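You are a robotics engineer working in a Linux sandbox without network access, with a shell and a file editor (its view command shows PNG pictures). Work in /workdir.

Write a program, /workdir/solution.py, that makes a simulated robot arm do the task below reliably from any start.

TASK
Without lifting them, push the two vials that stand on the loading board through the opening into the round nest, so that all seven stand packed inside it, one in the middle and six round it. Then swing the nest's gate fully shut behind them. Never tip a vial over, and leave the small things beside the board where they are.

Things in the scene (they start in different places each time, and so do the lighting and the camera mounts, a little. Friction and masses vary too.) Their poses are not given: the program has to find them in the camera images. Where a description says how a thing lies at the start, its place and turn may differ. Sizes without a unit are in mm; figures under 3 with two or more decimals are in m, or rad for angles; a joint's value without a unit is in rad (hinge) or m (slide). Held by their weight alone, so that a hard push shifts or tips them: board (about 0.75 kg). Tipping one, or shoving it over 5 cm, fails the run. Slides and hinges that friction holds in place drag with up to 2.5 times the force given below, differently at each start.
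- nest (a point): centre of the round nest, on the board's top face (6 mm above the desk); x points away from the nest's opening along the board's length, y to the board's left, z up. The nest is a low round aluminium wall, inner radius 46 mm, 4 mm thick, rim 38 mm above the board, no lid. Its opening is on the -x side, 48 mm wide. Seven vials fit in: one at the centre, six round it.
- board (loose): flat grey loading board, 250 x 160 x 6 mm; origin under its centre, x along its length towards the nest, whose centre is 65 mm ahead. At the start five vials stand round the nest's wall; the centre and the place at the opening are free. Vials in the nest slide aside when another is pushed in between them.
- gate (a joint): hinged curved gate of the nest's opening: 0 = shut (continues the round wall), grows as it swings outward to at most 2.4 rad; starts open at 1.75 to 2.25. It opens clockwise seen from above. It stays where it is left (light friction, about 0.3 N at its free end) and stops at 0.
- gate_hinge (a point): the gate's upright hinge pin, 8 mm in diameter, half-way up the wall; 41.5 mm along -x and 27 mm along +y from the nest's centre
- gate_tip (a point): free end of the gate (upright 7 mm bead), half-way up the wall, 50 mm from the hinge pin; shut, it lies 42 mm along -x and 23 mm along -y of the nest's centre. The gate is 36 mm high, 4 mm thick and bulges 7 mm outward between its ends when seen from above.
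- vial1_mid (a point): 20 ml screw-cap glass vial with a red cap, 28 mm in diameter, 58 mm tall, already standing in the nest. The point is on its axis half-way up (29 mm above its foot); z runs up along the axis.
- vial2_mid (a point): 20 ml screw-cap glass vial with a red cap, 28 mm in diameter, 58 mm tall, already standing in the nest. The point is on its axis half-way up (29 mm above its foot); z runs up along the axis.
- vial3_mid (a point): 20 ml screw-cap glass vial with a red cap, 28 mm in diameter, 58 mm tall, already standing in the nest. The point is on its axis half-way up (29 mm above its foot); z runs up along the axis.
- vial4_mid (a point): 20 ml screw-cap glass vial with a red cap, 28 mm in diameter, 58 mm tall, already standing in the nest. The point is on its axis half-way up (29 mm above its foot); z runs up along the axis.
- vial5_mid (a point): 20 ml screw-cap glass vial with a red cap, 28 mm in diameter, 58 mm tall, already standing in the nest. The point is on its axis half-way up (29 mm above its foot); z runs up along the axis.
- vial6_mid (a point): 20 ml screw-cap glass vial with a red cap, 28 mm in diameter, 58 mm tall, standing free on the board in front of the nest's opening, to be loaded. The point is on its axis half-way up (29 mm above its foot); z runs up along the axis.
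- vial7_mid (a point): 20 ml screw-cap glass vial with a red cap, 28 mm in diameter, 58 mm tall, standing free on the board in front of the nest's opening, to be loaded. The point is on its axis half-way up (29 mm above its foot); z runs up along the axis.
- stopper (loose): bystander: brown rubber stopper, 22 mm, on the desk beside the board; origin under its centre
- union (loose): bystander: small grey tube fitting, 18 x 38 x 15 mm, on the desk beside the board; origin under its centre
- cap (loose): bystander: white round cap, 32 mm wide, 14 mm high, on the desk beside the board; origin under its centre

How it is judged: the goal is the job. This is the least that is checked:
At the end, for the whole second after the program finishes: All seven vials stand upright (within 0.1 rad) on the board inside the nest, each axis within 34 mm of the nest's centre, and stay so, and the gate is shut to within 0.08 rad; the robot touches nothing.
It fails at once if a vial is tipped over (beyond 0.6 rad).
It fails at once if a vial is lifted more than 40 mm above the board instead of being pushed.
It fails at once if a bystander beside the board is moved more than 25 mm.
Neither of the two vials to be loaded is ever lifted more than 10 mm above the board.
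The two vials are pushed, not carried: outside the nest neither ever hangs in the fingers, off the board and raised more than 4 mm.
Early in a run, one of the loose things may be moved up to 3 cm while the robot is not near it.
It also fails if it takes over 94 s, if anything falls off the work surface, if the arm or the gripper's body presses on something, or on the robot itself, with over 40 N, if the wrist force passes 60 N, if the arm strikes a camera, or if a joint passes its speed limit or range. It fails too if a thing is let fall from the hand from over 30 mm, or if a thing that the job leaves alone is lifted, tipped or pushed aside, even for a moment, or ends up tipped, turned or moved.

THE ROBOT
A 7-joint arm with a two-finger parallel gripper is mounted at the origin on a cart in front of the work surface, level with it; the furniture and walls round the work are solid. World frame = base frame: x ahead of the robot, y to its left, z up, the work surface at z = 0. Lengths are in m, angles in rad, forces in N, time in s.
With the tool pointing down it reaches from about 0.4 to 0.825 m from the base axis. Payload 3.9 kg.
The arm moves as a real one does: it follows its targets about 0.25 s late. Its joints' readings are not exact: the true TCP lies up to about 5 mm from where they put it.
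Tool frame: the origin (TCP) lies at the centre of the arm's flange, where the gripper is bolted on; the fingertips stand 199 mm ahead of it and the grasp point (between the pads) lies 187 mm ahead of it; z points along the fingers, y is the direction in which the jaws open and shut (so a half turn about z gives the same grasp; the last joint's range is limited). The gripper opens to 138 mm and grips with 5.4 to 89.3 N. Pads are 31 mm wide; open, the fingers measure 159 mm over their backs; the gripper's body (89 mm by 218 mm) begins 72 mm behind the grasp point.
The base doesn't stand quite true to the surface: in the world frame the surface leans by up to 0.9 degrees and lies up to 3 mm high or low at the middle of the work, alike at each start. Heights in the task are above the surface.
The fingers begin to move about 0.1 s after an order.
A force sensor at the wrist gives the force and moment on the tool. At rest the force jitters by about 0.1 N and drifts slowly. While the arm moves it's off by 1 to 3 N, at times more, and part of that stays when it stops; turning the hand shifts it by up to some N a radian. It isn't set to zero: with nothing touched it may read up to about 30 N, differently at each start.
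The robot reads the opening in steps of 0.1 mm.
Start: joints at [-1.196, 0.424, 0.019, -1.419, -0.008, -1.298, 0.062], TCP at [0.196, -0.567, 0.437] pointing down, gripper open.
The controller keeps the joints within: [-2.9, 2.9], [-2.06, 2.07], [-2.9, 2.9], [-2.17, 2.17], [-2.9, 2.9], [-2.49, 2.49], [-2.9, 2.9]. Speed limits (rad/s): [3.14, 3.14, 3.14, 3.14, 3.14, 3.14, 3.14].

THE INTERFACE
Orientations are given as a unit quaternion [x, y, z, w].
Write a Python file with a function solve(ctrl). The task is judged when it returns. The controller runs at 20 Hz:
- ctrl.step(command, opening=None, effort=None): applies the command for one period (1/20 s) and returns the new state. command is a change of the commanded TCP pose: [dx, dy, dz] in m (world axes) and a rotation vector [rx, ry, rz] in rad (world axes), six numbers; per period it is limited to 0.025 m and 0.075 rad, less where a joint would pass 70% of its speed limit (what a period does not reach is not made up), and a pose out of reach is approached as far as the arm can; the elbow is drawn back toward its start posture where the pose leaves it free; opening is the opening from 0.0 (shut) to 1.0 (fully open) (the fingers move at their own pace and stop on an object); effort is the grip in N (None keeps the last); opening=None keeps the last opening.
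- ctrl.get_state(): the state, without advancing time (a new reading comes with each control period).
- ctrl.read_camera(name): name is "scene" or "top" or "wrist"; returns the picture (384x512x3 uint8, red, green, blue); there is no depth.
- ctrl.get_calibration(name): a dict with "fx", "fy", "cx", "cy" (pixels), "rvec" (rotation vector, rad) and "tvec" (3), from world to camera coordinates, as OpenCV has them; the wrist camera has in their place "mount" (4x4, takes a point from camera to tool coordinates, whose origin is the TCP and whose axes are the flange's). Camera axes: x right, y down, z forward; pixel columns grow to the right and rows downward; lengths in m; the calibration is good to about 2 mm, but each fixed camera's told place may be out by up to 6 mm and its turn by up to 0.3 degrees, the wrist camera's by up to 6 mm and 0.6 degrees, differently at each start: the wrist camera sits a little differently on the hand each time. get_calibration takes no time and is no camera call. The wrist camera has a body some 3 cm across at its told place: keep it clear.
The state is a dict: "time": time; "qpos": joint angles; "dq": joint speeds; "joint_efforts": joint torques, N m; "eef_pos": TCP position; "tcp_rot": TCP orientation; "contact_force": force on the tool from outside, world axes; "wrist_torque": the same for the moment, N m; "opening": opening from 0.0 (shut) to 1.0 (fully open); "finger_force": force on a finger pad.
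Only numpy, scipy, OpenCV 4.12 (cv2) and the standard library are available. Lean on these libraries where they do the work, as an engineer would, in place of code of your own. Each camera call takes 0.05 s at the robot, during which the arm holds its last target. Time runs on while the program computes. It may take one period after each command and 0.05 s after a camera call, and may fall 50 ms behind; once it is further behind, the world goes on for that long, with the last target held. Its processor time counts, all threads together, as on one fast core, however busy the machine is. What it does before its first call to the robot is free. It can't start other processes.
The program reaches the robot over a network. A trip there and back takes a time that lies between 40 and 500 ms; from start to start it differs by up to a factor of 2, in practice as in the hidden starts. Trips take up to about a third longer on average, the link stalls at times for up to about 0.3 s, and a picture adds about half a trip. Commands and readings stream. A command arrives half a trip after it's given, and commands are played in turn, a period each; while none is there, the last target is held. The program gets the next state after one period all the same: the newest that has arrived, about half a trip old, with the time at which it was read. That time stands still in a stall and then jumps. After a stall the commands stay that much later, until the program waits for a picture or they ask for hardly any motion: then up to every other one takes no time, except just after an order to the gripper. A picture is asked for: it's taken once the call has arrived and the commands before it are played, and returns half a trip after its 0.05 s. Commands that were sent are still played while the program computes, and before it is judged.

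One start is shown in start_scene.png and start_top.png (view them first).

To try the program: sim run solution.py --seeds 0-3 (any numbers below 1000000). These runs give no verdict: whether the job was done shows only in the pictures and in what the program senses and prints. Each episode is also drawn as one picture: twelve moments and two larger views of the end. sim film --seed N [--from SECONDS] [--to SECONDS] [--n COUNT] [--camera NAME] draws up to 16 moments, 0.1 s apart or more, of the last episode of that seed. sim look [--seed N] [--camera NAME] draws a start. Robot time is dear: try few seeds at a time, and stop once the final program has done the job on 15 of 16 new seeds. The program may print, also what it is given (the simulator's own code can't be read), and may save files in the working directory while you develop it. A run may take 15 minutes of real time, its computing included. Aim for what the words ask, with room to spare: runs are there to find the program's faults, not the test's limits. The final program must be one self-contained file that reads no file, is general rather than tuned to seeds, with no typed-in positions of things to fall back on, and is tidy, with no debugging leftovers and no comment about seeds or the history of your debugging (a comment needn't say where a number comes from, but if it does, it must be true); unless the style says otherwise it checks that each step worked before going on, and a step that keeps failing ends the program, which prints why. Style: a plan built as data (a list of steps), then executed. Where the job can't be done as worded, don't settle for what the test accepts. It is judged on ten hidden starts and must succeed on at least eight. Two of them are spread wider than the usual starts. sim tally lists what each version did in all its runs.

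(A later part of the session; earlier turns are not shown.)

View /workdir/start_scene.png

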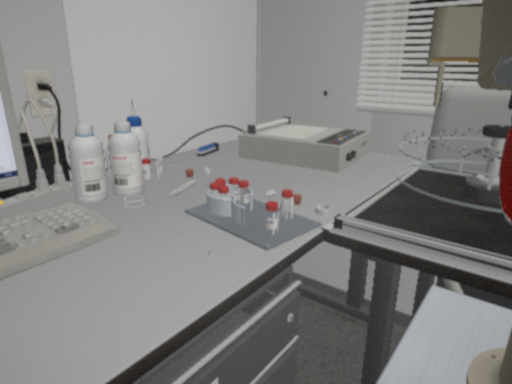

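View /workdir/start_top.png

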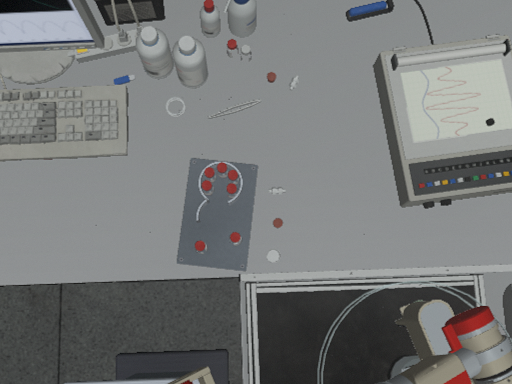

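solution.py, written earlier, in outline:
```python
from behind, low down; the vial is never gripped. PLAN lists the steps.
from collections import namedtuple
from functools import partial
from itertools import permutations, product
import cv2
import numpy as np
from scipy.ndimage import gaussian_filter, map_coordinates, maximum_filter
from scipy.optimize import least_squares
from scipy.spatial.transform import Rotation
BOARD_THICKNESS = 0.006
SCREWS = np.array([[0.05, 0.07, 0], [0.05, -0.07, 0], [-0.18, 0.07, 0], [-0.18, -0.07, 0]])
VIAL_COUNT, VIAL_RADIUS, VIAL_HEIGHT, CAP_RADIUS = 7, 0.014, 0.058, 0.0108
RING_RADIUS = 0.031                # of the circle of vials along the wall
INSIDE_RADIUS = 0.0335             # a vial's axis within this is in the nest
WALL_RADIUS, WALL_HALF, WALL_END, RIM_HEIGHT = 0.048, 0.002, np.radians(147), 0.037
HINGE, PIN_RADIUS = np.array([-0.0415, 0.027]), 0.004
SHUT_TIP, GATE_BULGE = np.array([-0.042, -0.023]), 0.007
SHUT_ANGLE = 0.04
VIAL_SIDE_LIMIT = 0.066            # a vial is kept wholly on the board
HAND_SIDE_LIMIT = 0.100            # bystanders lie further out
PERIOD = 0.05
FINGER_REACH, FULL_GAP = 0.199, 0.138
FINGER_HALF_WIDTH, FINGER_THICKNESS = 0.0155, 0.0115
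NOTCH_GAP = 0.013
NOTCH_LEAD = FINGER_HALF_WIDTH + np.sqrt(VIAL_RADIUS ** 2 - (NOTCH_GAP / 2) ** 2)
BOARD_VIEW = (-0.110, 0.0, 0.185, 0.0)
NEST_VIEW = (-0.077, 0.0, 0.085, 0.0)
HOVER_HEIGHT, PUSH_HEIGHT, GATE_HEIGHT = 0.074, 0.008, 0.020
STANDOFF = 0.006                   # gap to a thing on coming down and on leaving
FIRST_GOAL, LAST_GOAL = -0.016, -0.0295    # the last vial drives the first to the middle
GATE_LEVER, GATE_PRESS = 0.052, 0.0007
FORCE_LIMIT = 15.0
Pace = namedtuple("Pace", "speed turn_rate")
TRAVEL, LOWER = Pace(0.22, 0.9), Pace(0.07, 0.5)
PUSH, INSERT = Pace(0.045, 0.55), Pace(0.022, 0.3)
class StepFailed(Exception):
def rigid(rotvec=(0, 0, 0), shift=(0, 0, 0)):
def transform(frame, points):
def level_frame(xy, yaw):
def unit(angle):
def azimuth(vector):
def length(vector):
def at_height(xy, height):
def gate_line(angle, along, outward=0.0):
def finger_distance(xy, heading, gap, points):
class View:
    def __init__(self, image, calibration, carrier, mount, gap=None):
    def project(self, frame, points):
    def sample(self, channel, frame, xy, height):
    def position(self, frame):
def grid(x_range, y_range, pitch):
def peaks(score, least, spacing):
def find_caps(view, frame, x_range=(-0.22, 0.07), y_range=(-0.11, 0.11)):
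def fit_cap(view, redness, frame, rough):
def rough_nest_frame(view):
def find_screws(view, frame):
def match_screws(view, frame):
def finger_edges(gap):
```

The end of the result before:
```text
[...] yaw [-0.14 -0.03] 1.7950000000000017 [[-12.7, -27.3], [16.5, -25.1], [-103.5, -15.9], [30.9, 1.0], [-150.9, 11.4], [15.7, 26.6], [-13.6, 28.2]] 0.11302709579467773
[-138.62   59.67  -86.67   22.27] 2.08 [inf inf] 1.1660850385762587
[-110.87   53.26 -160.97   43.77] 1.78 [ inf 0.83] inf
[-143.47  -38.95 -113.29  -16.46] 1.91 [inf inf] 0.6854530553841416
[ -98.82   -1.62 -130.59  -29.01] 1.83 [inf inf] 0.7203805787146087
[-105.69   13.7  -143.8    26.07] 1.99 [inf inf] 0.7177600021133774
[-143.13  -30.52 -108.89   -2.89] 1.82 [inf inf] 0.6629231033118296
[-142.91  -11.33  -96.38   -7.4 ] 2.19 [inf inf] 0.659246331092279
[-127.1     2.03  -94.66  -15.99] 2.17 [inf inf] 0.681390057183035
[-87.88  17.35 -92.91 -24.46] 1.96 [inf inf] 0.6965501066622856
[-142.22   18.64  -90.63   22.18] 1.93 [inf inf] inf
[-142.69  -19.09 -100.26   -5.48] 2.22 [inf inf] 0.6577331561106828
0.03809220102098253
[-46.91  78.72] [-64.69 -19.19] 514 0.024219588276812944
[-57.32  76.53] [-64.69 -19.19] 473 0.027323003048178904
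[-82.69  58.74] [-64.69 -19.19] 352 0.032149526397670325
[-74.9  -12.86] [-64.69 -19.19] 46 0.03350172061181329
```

```bash
cd /workdir; sim run devrun.py --seeds 2-3
```

```text
seed 2: ran (24.38 s, 0.92 s of it while the program computed)
  peaks (forces smoothed over 0.04 s; joint_speed as a share of its limit): {'wrist_N': 2.99, 'joint_speed': 0.3}
  printed:
    t=7.3 shift [-0.1  0.6] gate 2.060 r [ 30.2  30.3  30.4  31.1  31.1 100.5 161.5] out [[-96.0, -29.0], [-160.0, 24.0]]
      nest [ 605.4 -136.7    8. ] yaw -18 tilt [0.07 0.63]
    load the first vial: the vials are no longer where they were seen
    t=12.2 shift [ 0.5 -1.4] gate 2.060 r [ 30.2  30.3  30.5  31.2  31.2 100.6 161.7] out [[-160.0, 24.0], [-96.0, -29.0]]
    load the first vial: 5 vials are in the nest, not 6
    load the first vial: the vials are no longer where they were seen
    t=17.6 shift [-0.2 -0.1] gate 2.060 r [ 30.2  30.3  30.4  31.1  31.2 100.5 161.6] out [[-160.0, 24.0], [-96.0, -29.0]]
    load the first vial: 5 vials are in the nest, not 6
    load the first vial: the vials are no longer where they were seen
    t=22.9 shift [0.  0.1] gate 2.055 r [ 30.2  30.3  30.3  31.1  31.2 100.6 161.7] out [[-96.0, -29.0], [-160.0, 24.0]]
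    load the first vial: 5 vials are in the nest, not 6
    Stopped: could not load the first vial in 3 tries.
    pictures 16
seed 3: ran (41.06 s, 0.79 s of it while the program computed)
  peaks (forces smoothed over 0.04 s; joint_speed as a share of its limit): {'wrist_N': 3.51, 'joint_speed': 0.27}
  printed:
    t=7.0 shift [0.  0.2] gate 1.795 r [ 30.3  30.4  30.6  30.8  31.2 105.2 158.9] out [[-104.0, -16.0], [-159.0, 9.0]]
      nest [ 587.3 -190.3    8.4] yaw 4 tilt [-0.14  0.44]
      stroke from [-136.  -28.    8.   20.] max dF [1.3 1.2 1.9]
    t=19.1 shift [-0.8 -2.2] gate 1.790 r [ 16.2  30.4  30.7  30.7  30.8  32.3 159. ] out [[-159.0, 9.0]]
      stroke from [-192.   15.    8.  -10.] max dF [1.4 1.3 1. ]
    t=30.8 shift [-0.1  0.4] gate 1.790 r [ 5.1 30.5 30.6 30.7 30.8 31.6 32.2] out []
      stroke from [-82.  60.  20.   0.] max dF [1.5 1.8 1.7]
    t=39.6 shift [0.  0.3] gate 0.000 r [ 4.9 30.4 30.4 30.6 30.9 31.1 32. ] out []
    Done: seven vials in the nest, the furthest 32.0 mm from its centre; gate at 0.000 rad.
    pictures 13
seed 2 drawn, picture: /workdir/pics/film_6_2.png
seed 3 drawn, picture: /workdir/pics/film_6_3.png
2 run
```

View /workdir/pics/film_6_3.png

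```bash
cd /workdir; cat > show.py <<'E'
import cv2,numpy as np,pickle,glob,sys
fs=sorted(glob.glob('data/r_*.pkl'))
ims=[]
for k in sys.argv[1:]:
    sh,log=pickle.load(open(fs[int(k)],'rb'))
    sh=[s for s in sh if s['cam']=='wrist' and np.abs(s['s']['dq']).max()<.015]
    ims+=[s['im'][:310,:,::-1] for s in sh][:9]
while len(ims)%4: ims.append(0*ims[0])
cv2.imwrite('a.png',np.vstack([np.hstack(ims[i:i+4]) for i in range(0,len(ims),4)]))
E
python3 show.py -2 -1
```

View /workdir/a.png

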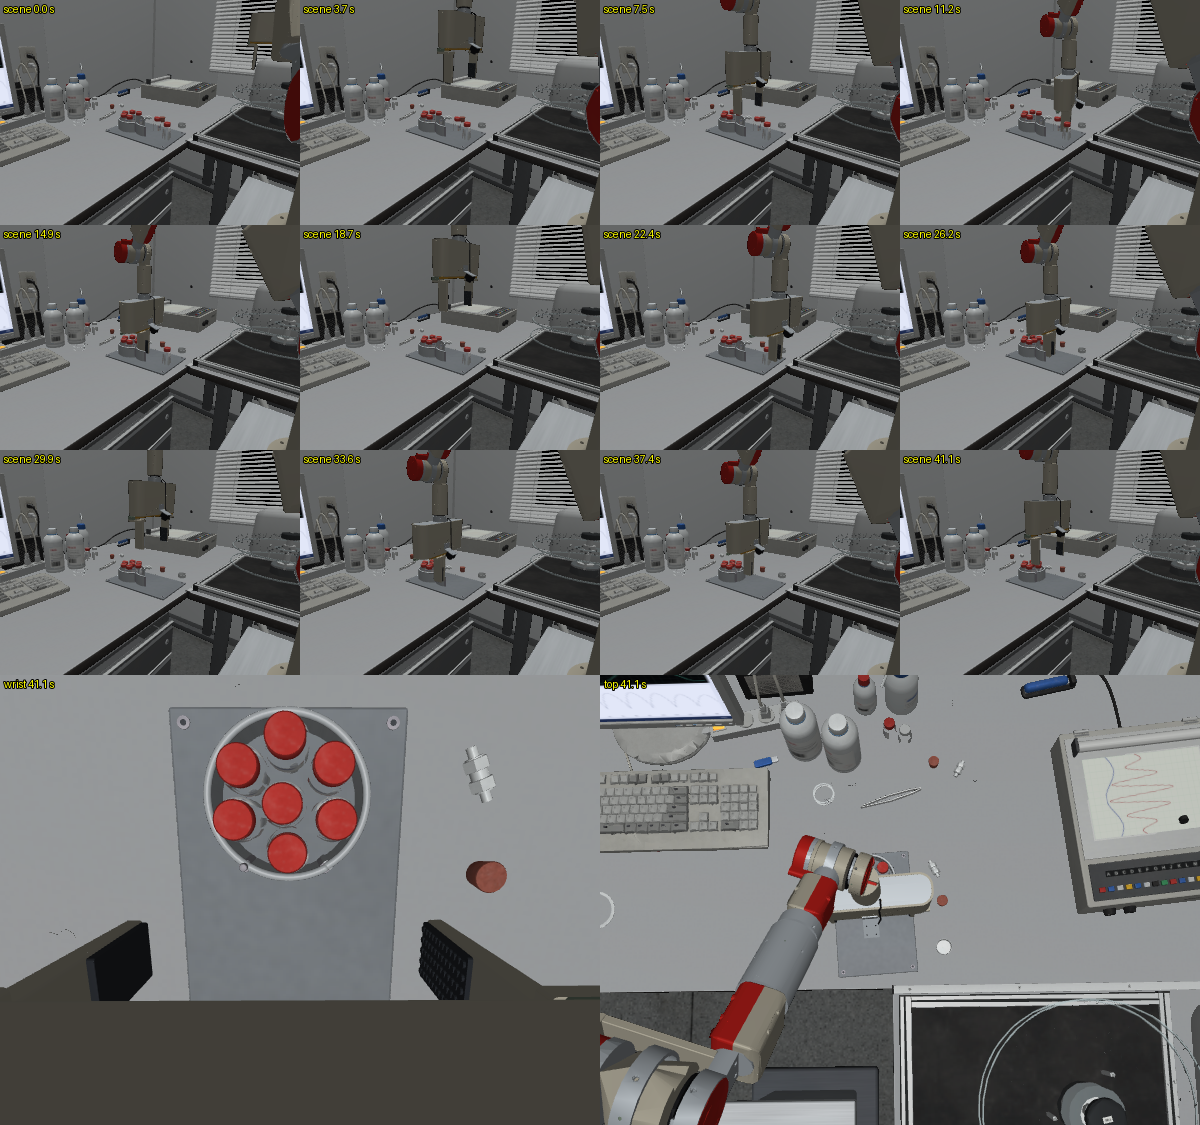

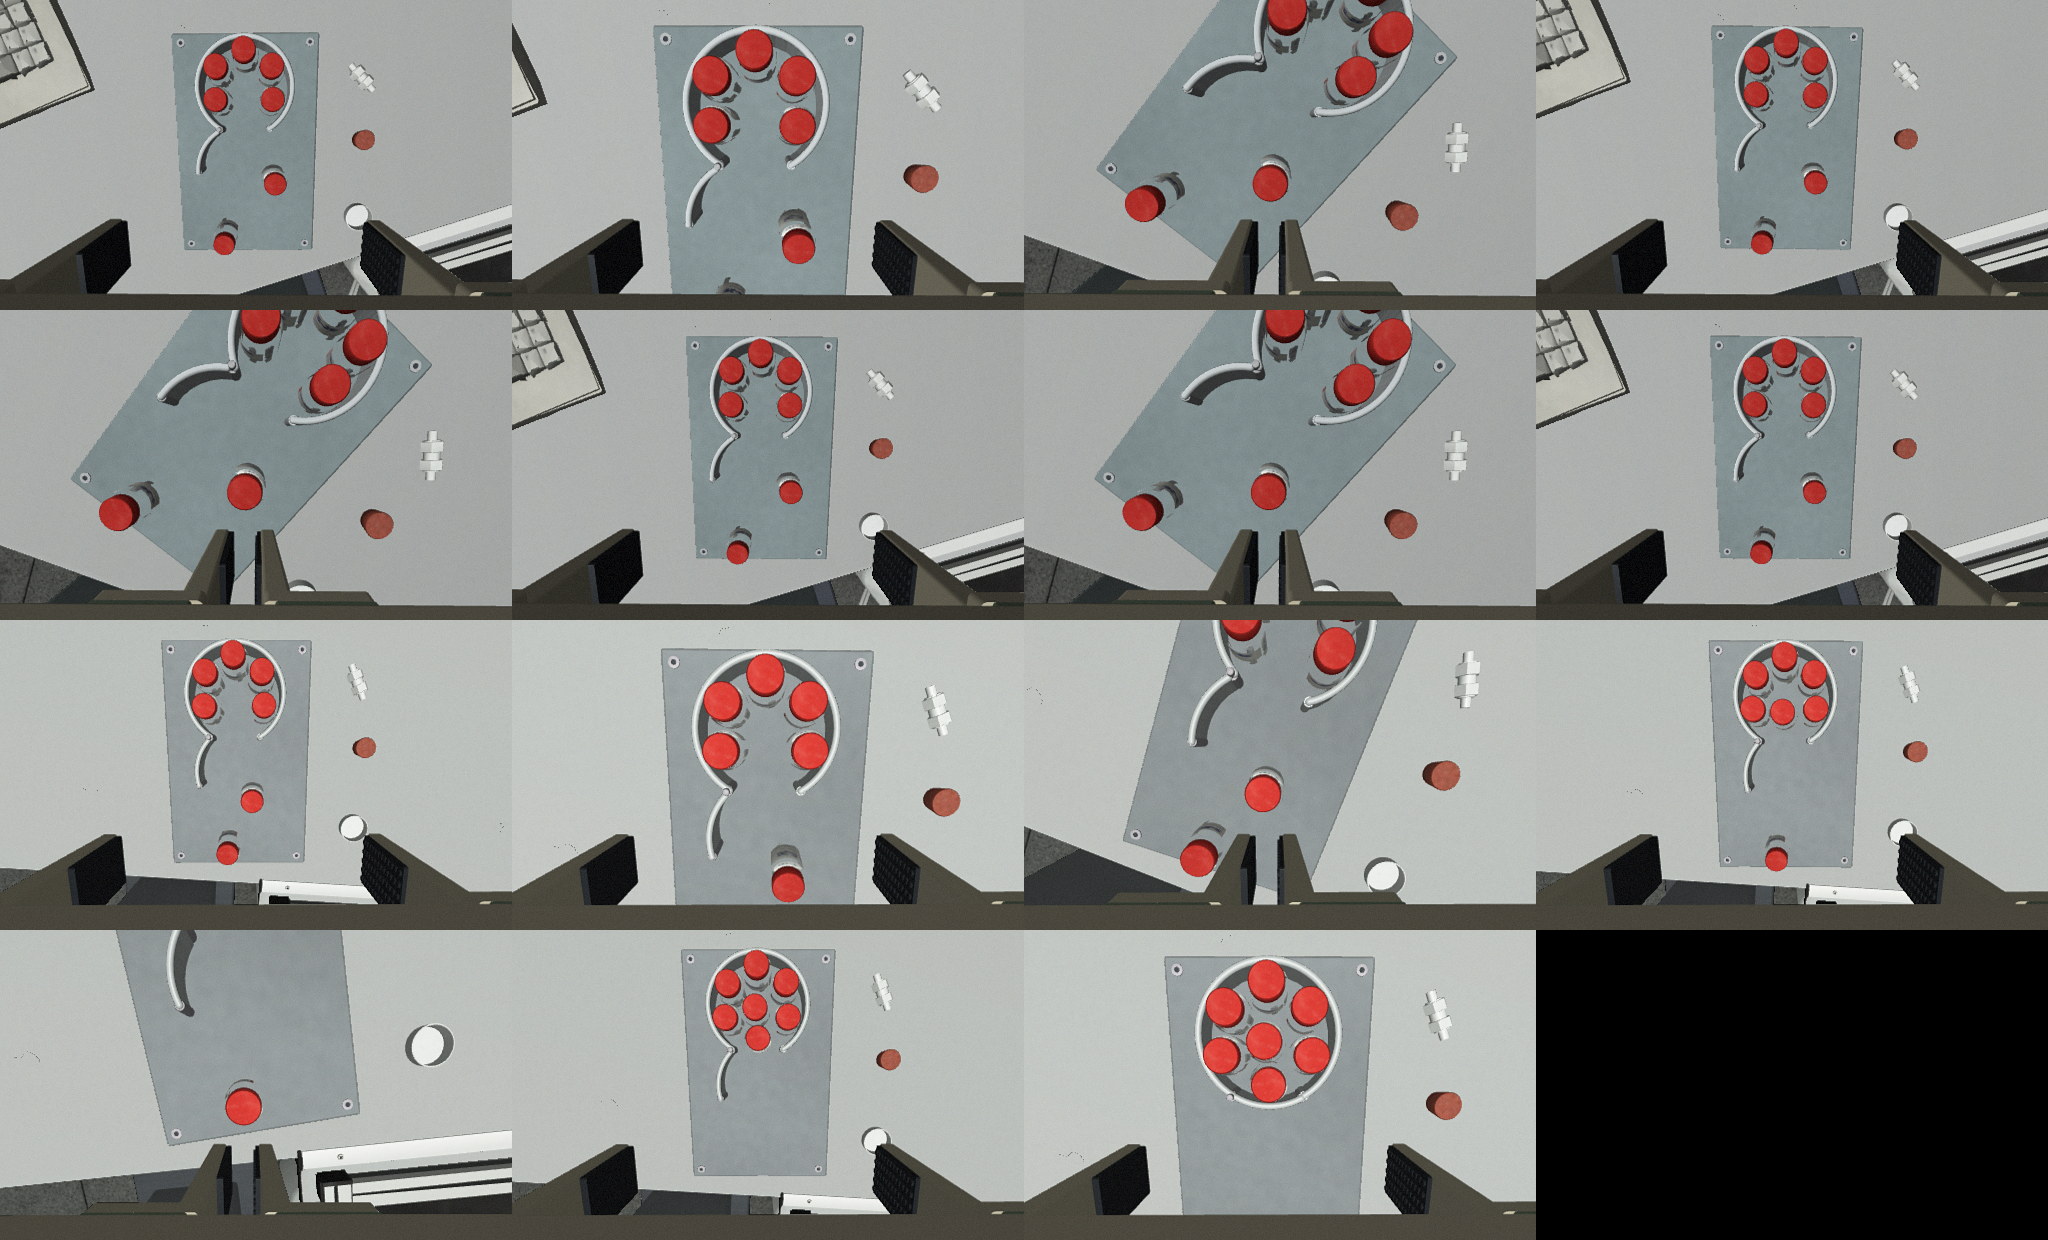

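```bash
cd /workdir; cat > off2.py <<'E'
import pickle,glob,time,sys,numpy as np
from solution import *
np.set_printoptions(precision=3,suppress=True,linewidth=220)
for k in sys.argv[1:]:
    sh,log=pickle.load(open(sorted(glob.glob('data/r_*.pkl'))[int(k)],'rb'))
    t=sh[0];fr=rough_nest_frame(View(t['im'],t['c'],np.eye(4),np.linalg.inv(rigid(t['c']['rvec'],t['c']['tvec']))))
    mk=lambda v:View(v['im'],v['c'],rigid(Rotation.from_quat(v['s']['tcp_rot']).as_rotvec(),v['s']['eef_pos']),v['c']['mount'],v['s']['opening']*.138)
    S=[s for s in sh[1:] if np.abs(s['s']['dq']).max()<.015]
    for pair in [(0,1),(3,1)]:
        M,f=calibrate_mount([mk(S[i]) for i in pair],fr);d=np.linalg.inv(S[0]['c']['mount'])@M
        print(f[:3,3]*1e3,np.degrees(f[:2,2]),np.degrees(Rotation.from_matrix(d[:3,:3]).as_rotvec()),d[:3,3]*1e3)
    for s in sh[1:]:
        v=mk(s);v.mount=M
        try: sft=((np.linalg.inv(f)@track_board(v,f))[:2,3]*1e3).round(1)
        except StepFailed: sft=(find_caps(v,f)*1e3).round(1).tolist()
        print('%.2f'%s['s']['time'],s['s']['qpos'],'%.3f'%np.abs(s['s']['dq']).max(),sft)
E
python3 off2.py -2 -1
```

```text
[ 605.281 -137.206    8.022] [0.058 0.642] [ 0.039  0.525 -0.382] [-4.178 -4.383 -2.086]
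[ 604.978 -136.959    7.97 ] [0.017 0.359] [-0.139  0.018 -0.314] [-2.293 -4.928 -1.836]
4.31 [-0.3    0.258  0.188 -1.759 -0.067 -1.118  0.257] 0.092 [-0.5 -7. ]
4.72 [-0.289  0.259  0.193 -1.758 -0.065 -1.12   0.256] 0.003 [-0.4  1.6]
6.65 [-0.224  0.437  0.1   -1.806 -0.054 -0.9    0.222] 0.033 [-1.3 -0.2]
7.06 [-0.221  0.438  0.095 -1.806 -0.052 -0.9    0.22 ] 0.004 [-0.  -0.1]
9.51 [-0.322  0.377  0.121 -1.932 -0.073 -0.834 -0.544] 0.047 [[-15.0, -26.8], [15.1, -25.9], [-96.7, -29.6], [-160.1, 23.2], [-18.3, 24.5]]
10.03 [-0.317  0.377  0.115 -1.932 -0.07  -0.834 -0.547] 0.002 [[-14.1, -26.9], [16.0, -26.0], [-95.8, -29.6], [-159.1, 23.2], [-18.5, 23.9]]
12.12 [-0.103  0.298 -0.03  -1.729 -0.003 -1.114  0.184] 0.005 [0.  0.1]
14.47 [-0.25   0.389  0.028 -1.916 -0.029 -0.834 -0.586] 0.020 [[14.5, -26.9], [-15.5, -27.7], [-159.4, 22.0], [-96.4, -30.5], [-18.8, 23.2]]
14.82 [-0.248  0.39   0.025 -1.916 -0.028 -0.834 -0.587] 0.004 [[16.0, -25.9], [-14.2, -26.8], [-95.8, -29.6], [-159.1, 23.2], [-19.4, 23.0]]
17.06 [-0.058  0.308 -0.091 -1.72   0.02  -1.115  0.167] 0.022 [0.7 0.8]
17.46 [-0.06   0.307 -0.088 -1.719  0.018 -1.116  0.167] 0.003 [-0.1  0.1]
19.83 [-0.23   0.394  0.002 -1.912 -0.016 -0.834 -0.601] 0.023 [[15.0, -26.7], [-96.2, -30.2], [-15.0, -27.6], [-159.3, 22.5], [-19.0, 23.2]]
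20.27 [-0.227  0.394 -0.002 -1.912 -0.014 -0.834 -0.602] 0.004 [[16.0, -25.9], [-14.1, -26.8], [-95.8, -29.6], [-159.1, 23.2], [-19.7, 22.9]]
22.43 [-0.045  0.311 -0.109 -1.717  0.025 -1.116  0.159] 0.019 [0.8 1.1]
22.82 [-0.047  0.31  -0.105 -1.717  0.024 -1.116  0.16 ] 0.004 [-0.1  0.2]
[ 587.298 -190.485    8.346] [-0.112  0.428] [-0.019  0.431  0.076] [-2.434 -0.954  2.629]
[ 587.469 -190.095    8.889] [-0.023 -0.115] [ 0.212 -0.484  0.163] [ 0.894 -0.238  2.75 ]
3.73 [-0.53   0.263  0.215 -1.753 -0.064 -1.118 -0.364] 0.073 [-0.8 -2.3]
4.09 [-0.517  0.264  0.198 -1.751 -0.06  -1.118 -0.366] 0.020 [1.  2.5]
4.50 [-0.515  0.264  0.204 -1.751 -0.06  -1.118 -0.366] 0.007 [0.8 2. ]
6.37 [-0.396  0.449  0.113 -1.786 -0.065 -0.912 -0.321] 0.052 [-3.2 -2.7]
6.71 [-0.38   0.45   0.114 -1.786 -0.061 -0.91  -0.324] 0.012 [0.  0.2]
8.74 [-0.474  0.398  0.095 -1.898 -0.057 -0.838 -0.768] 0.055 [[-106.7, -21.1], [-16.6, -33.1], [-161.1, 4.5], [-24.1, 18.9]]
9.15 [-0.473  0.398  0.088 -1.898 -0.053 -0.84  -0.772] 0.026 [[-101.9, -14.7], [-11.5, -25.5], [-156.4, 10.3]]
9.51 [-0.474  0.398  0.087 -1.898 -0.054 -0.841 -0.772] 0.004 [[-104.8, -19.2], [-14.5, -30.8], [-159.2, 6.2]]
19.06 [-0.275  0.31  -0.063 -1.713  0.014 -1.115 -0.414] 0.004 [-0.1 -0.3]
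21.04 [-0.265  0.321 -0.127 -2.038  0.048 -0.779 -0.32 ] 0.004 [[-159.4, 6.8]]
30.77 [-0.286  0.308 -0.055 -1.716  0.011 -1.114 -0.412] 0.003 [-0.1  0.1]
39.52 [-0.275  0.464 -0.04  -1.762  0.015 -0.912 -0.392] 0.004 [-0.6 -0.9]
```

```bash
cd /workdir; cat > trk.py <<'E'
import pickle,glob,time,sys,numpy as np
from solution import *
np.set_printoptions(precision=1,suppress=True,linewidth=220)
sh,log=pickle.load(open(sorted(glob.glob('data/r_*.pkl'))[-1],'rb'))
fr=rigid((0,0,.070),(.5873,-.1903,.0084))
for s in log[::4]:
    if 9<s['time']<17 or 31<s['time']<38:
        M=np.linalg.inv(fr)@rigid(Rotation.from_quat(s['tcp_rot']).as_rotvec(),s['eef_pos'])
        print('%.2f'%s['time'],transform(M,np.array([0,0,.199]))*1e3,'%.1f'%np.degrees(azimuth(M[:2,0])),s['contact_force']-log[0]['contact_force'],s['qpos'][[0,2]]*100)
E
python3 trk.py; sim film --seed 3 --from 11 --to 17 --n 12 --camera wrist
```

```text
9.56 [-137.3  -33.2   74.7] 19.7 [-0.6 -0.4 -0.6] [-47.4   8.7]
9.75 [-137.5  -33.1   74.7] 19.7 [-0.6 -0.3 -0.6] [-47.4   8.7]
9.97 [-137.6  -32.9   74.7] 19.7 [-0.7 -0.2 -0.8] [-47.1   8.4]
10.14 [-136.7  -32.8   73. ] 19.8 [-1.3  0.1 -0.5] [-46.5   7.8]
10.36 [-134.8  -32.4   60.8] 19.9 [-1.3 -0.5 -1.1] [-45.5   6.8]
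10.55 [-135.4  -31.1   47.6] 20.0 [-0.6  0.2 -0.6] [-44.6   5.9]
10.76 [-135.4  -30.    34.3] 20.1 [-0.5  0.  -1.6] [-43.7   5. ]
10.94 [-135.3  -29.1   22.6] 20.2 [-0.7 -0.1 -0.9] [-43.    4.3]
11.18 [-135.2  -28.3   11.8] 20.3 [-0.5  0.1 -1.3] [-42.2   3.4]
11.37 [-135.   -28.2    8.9] 20.4 [-0.5 -0.1 -0.9] [-41.6   2.7]
11.57 [-135.4  -27.     7.5] 20.4 [-1.  -0.  -0.8] [-41.    2.1]
11.76 [-134.6  -23.8    6.3] 20.5 [-1.  -0.3 -1.2] [-40.    1.7]
11.97 [-122.1  -23.1    7.4] 20.6 [-0.6 -0.1 -1.4] [-38.6   1.4]
12.17 [-113.9  -20.5    7.7] 20.9 [-0.7 -0.2 -0.9] [-37.4   1.2]
12.38 [-105.4  -17.4    7.8] 21.0 [-1.   0.  -0.6] [-36.   1.]
12.57 [-97.5 -14.    7.9] 20.3 [-0.3  0.1 -1.3] [-34.4   0.4]
12.78 [-91.2 -10.1   7.9] 17.3 [-0.5 -0.2 -0.9] [-32.1  -1.1]
12.97 [-87.4  -6.3   7.8] 12.3 [ 0.7 -0.2 -0.9] [-29.5  -3.5]
13.17 [-85.1  -3.1   7.8] 7.2 [-0.7  0.  -0.9] [-27.1  -5.8]
13.36 [-84.1  -1.6   7.8] 4.3 [-0.5 -0.2 -0.8] [-25.9  -7.1]
13.58 [-83.2  -0.9   7.8] 2.4 [-0.7 -0.1 -1.9] [-25.2  -7.7]
13.78 [-80.8  -0.2   7.9] 1.0 [-0.9 -0.5 -0.2] [-24.7  -8.1]
13.97 [-77.2  -0.2   7.9] 0.4 [-0.9  0.3 -1. ] [-24.5  -8.1]
14.18 [-73.7  -1.2   8. ] 0.0 [-0.5  0.2 -1. ] [-24.4  -8.1]
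14.37 [-69.1  -0.7   8. ] 0.1 [-0.3 -0.2 -0.8] [-24.4  -7.6]
14.57 [-64.2   0.    7.9] 0.2 [-1.  -0.3 -0.8] [-24.4  -7. ]
14.78 [-59.7   0.3   7.9] 0.3 [-0.8 -0.  -0.8] [-24.3  -6.6]
14.93 [-56.2   0.3   7.9] 0.3 [-1.  -0.3 -0.7] [-24.3  -6.4]
15.18 [-50.9   0.3   7.9] 0.3 [-0.2 -0.  -0.2] [-24.3  -5.9]
15.38 [-47.7   0.4   7.9] 0.3 [-0.3  0.1 -0.6] [-24.3  -5.7]
15.55 [-45.5   0.4   7.9] 0.3 [-0.1 -0.2 -1.2] [-24.3  -5.5]
15.78 [-43.7   0.8   7.9] 0.3 [ 0.2 -0.1 -0.8] [-24.3  -5.3]
15.96 [-43.1   1.3   7.9] 0.4 [-0.1 -0.3 -0.5] [-24.3  -5.1]
16.14 [-43.1   1.    7.9] 0.4 [-0.5 -0.4 -0.7] [-24.4  -5. ]
16.38 [-43.4  -0.7   7.5] 0.3 [ 0.7 -0.9  0.1] [-24.8  -4.9]
16.57 [-51.3   0.3   5.7] 0.3 [-0.4 -0.1 -0.9] [-25.1  -4.9]
16.77 [-54.4   0.3   8. ] 0.3 [-0.8 -0.3 -1.4] [-25.3  -4.9]
16.97 [-55.7   0.3  14.6] 0.3 [-0.6  0.5 -0.6] [-25.3  -4.9]
31.18 [-111.9   -1.3  184.6] -0.1 [-0.4  0.1 -0.8] [-28.6  -5.5]
31.40 [-108.3   -0.8  184. ] -0.2 [-0.6 -0.3  0.9] [-28.2  -5.4]
31.57 [-102.5   10.6  163.8] -0.1 [-0.2 -1.1  0.3] [-26.3  -4.9]
31.80 [-93.3  31.5 126. ] 0.0 [-1.   0.2 -1.2] [-22.6  -4.1]
31.99 [-85.7  47.8  96.5] 0.1 [-0.6  0.3 -1.1] [-19.6  -3.6]
32.19 [-82.5  56.7  79.7] 0.2 [-0.7  0.4 -1.3] [-17.8  -3.5]
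32.37 [-82.1  58.4  75.4] 0.2 [-0.8 -0.5 -0.9] [-17.5  -3.5]
32.60 [-81.9  59.6  73.4] 0.3 [-0.4 -0.8 -0.6] [-17.2  -3.5]
32.80 [-81.7  60.   68. ] 0.3 [-0.6  0.3 -0. ] [-17.1  -3.5]
32.99 [-82.1  59.3  58.2] 0.2 [-0.6 -0.6 -0.8] [-17.   -3.8]
33.20 [-82.3  59.   45.2] 0.2 [-1.2 -0.  -0.7] [-17.   -3.9]
33.38 [-82.3  58.9  33.3] 0.2 [-0.6 -0.7 -0.8] [-17.  -4.]
33.59 [-82.4  58.8  23.6] 0.1 [-0.2 -0.5 -0.9] [-17.   -4.1]
33.80 [-82.3  58.7  20.4] 0.2 [-0.2  0.2 -0.9] [-16.9  -4.2]
33.99 [-83.   58.3  19.8] 0.3 [-0.2  0.4 -0.8] [-16.9  -4.3]
34.19 [-86.1  53.6  19.1] 0.2 [ 0.2 -0.1 -0.6] [-17.8  -4.5]
34.38 [-88.5  48.6  18.7] 0.4 [-0.4  1.  -0.1] [-18.8  -4.6]
34.59 [-90.3  42.5  18.7] 0.6 [ 0.8  1.6 -0.9] [-20.   -4.7]
34.80 [-96.7  31.3  18.8] 0.2 [-0.4  1.1 -1.4] [-22.3  -4.8]
34.97 [-97.4  23.   19.6] 0.1 [-0.5  1.2 -1.2] [-23.9  -4.9]
35.19 [-93.3  11.5  20.1] 0.0 [-1.   0.7 -1.1] [-25.7  -4.9]
35.38 [-90.2   3.   20.1] -0.1 [-0.8  1.  -0.4] [-27.   -4.9]
35.56 [-86.5  -4.4  20.1] -0.2 [-0.6  0.8 -0.1] [-28.2  -4.7]
35.77 [-81.2 -10.8  20. ] -0.2 [-0.4  0.3 -0.7] [-29.3  -4.3]
36.00 [-78.5 -14.9  20.1] -0.6 [-1.1 -0.8 -0.7] [-29.8  -4.2]
36.19 [-76.  -15.   20.2] -0.2 [-1.5 -0.5 -0.6] [-29.8  -4. ]
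36.39 [-72.8 -15.8  20.2] 0.1 [-1.8 -0.4 -0.7] [-29.8  -3.9]
36.55 [-69.9 -17.1  20.2] 0.2 [-1.2  0.1 -0.3] [-30.   -3.7]
36.81 [-66.5 -19.1  20. ] 0.5 [-1.3  0.4 -0.7] [-30.2  -3.6]
36.95 [-65.7 -19.9  20.1] 0.3 [-1.1  0.3 -0.8] [-30.3  -3.5]
37.19 [-65.4 -20.3  20.2] 0.2 [-1.   0.5 -0.8] [-30.3  -3.5]
37.38 [-65.3 -20.3  20.2] 0.2 [-0.9  0.4 -0.6] [-30.4  -3.5]
37.60 [-65.3 -20.9  20.3] 0.1 [-0.2 -0.  -0.5] [-30.4  -3.5]
37.79 [-65.7 -21.5  18.8] 0.2 [-0.1  0.  -0.6] [-30.6  -3.5]
picture: /workdir/pics/part_0_3.png
```

View /workdir/pics/part_0_3.png

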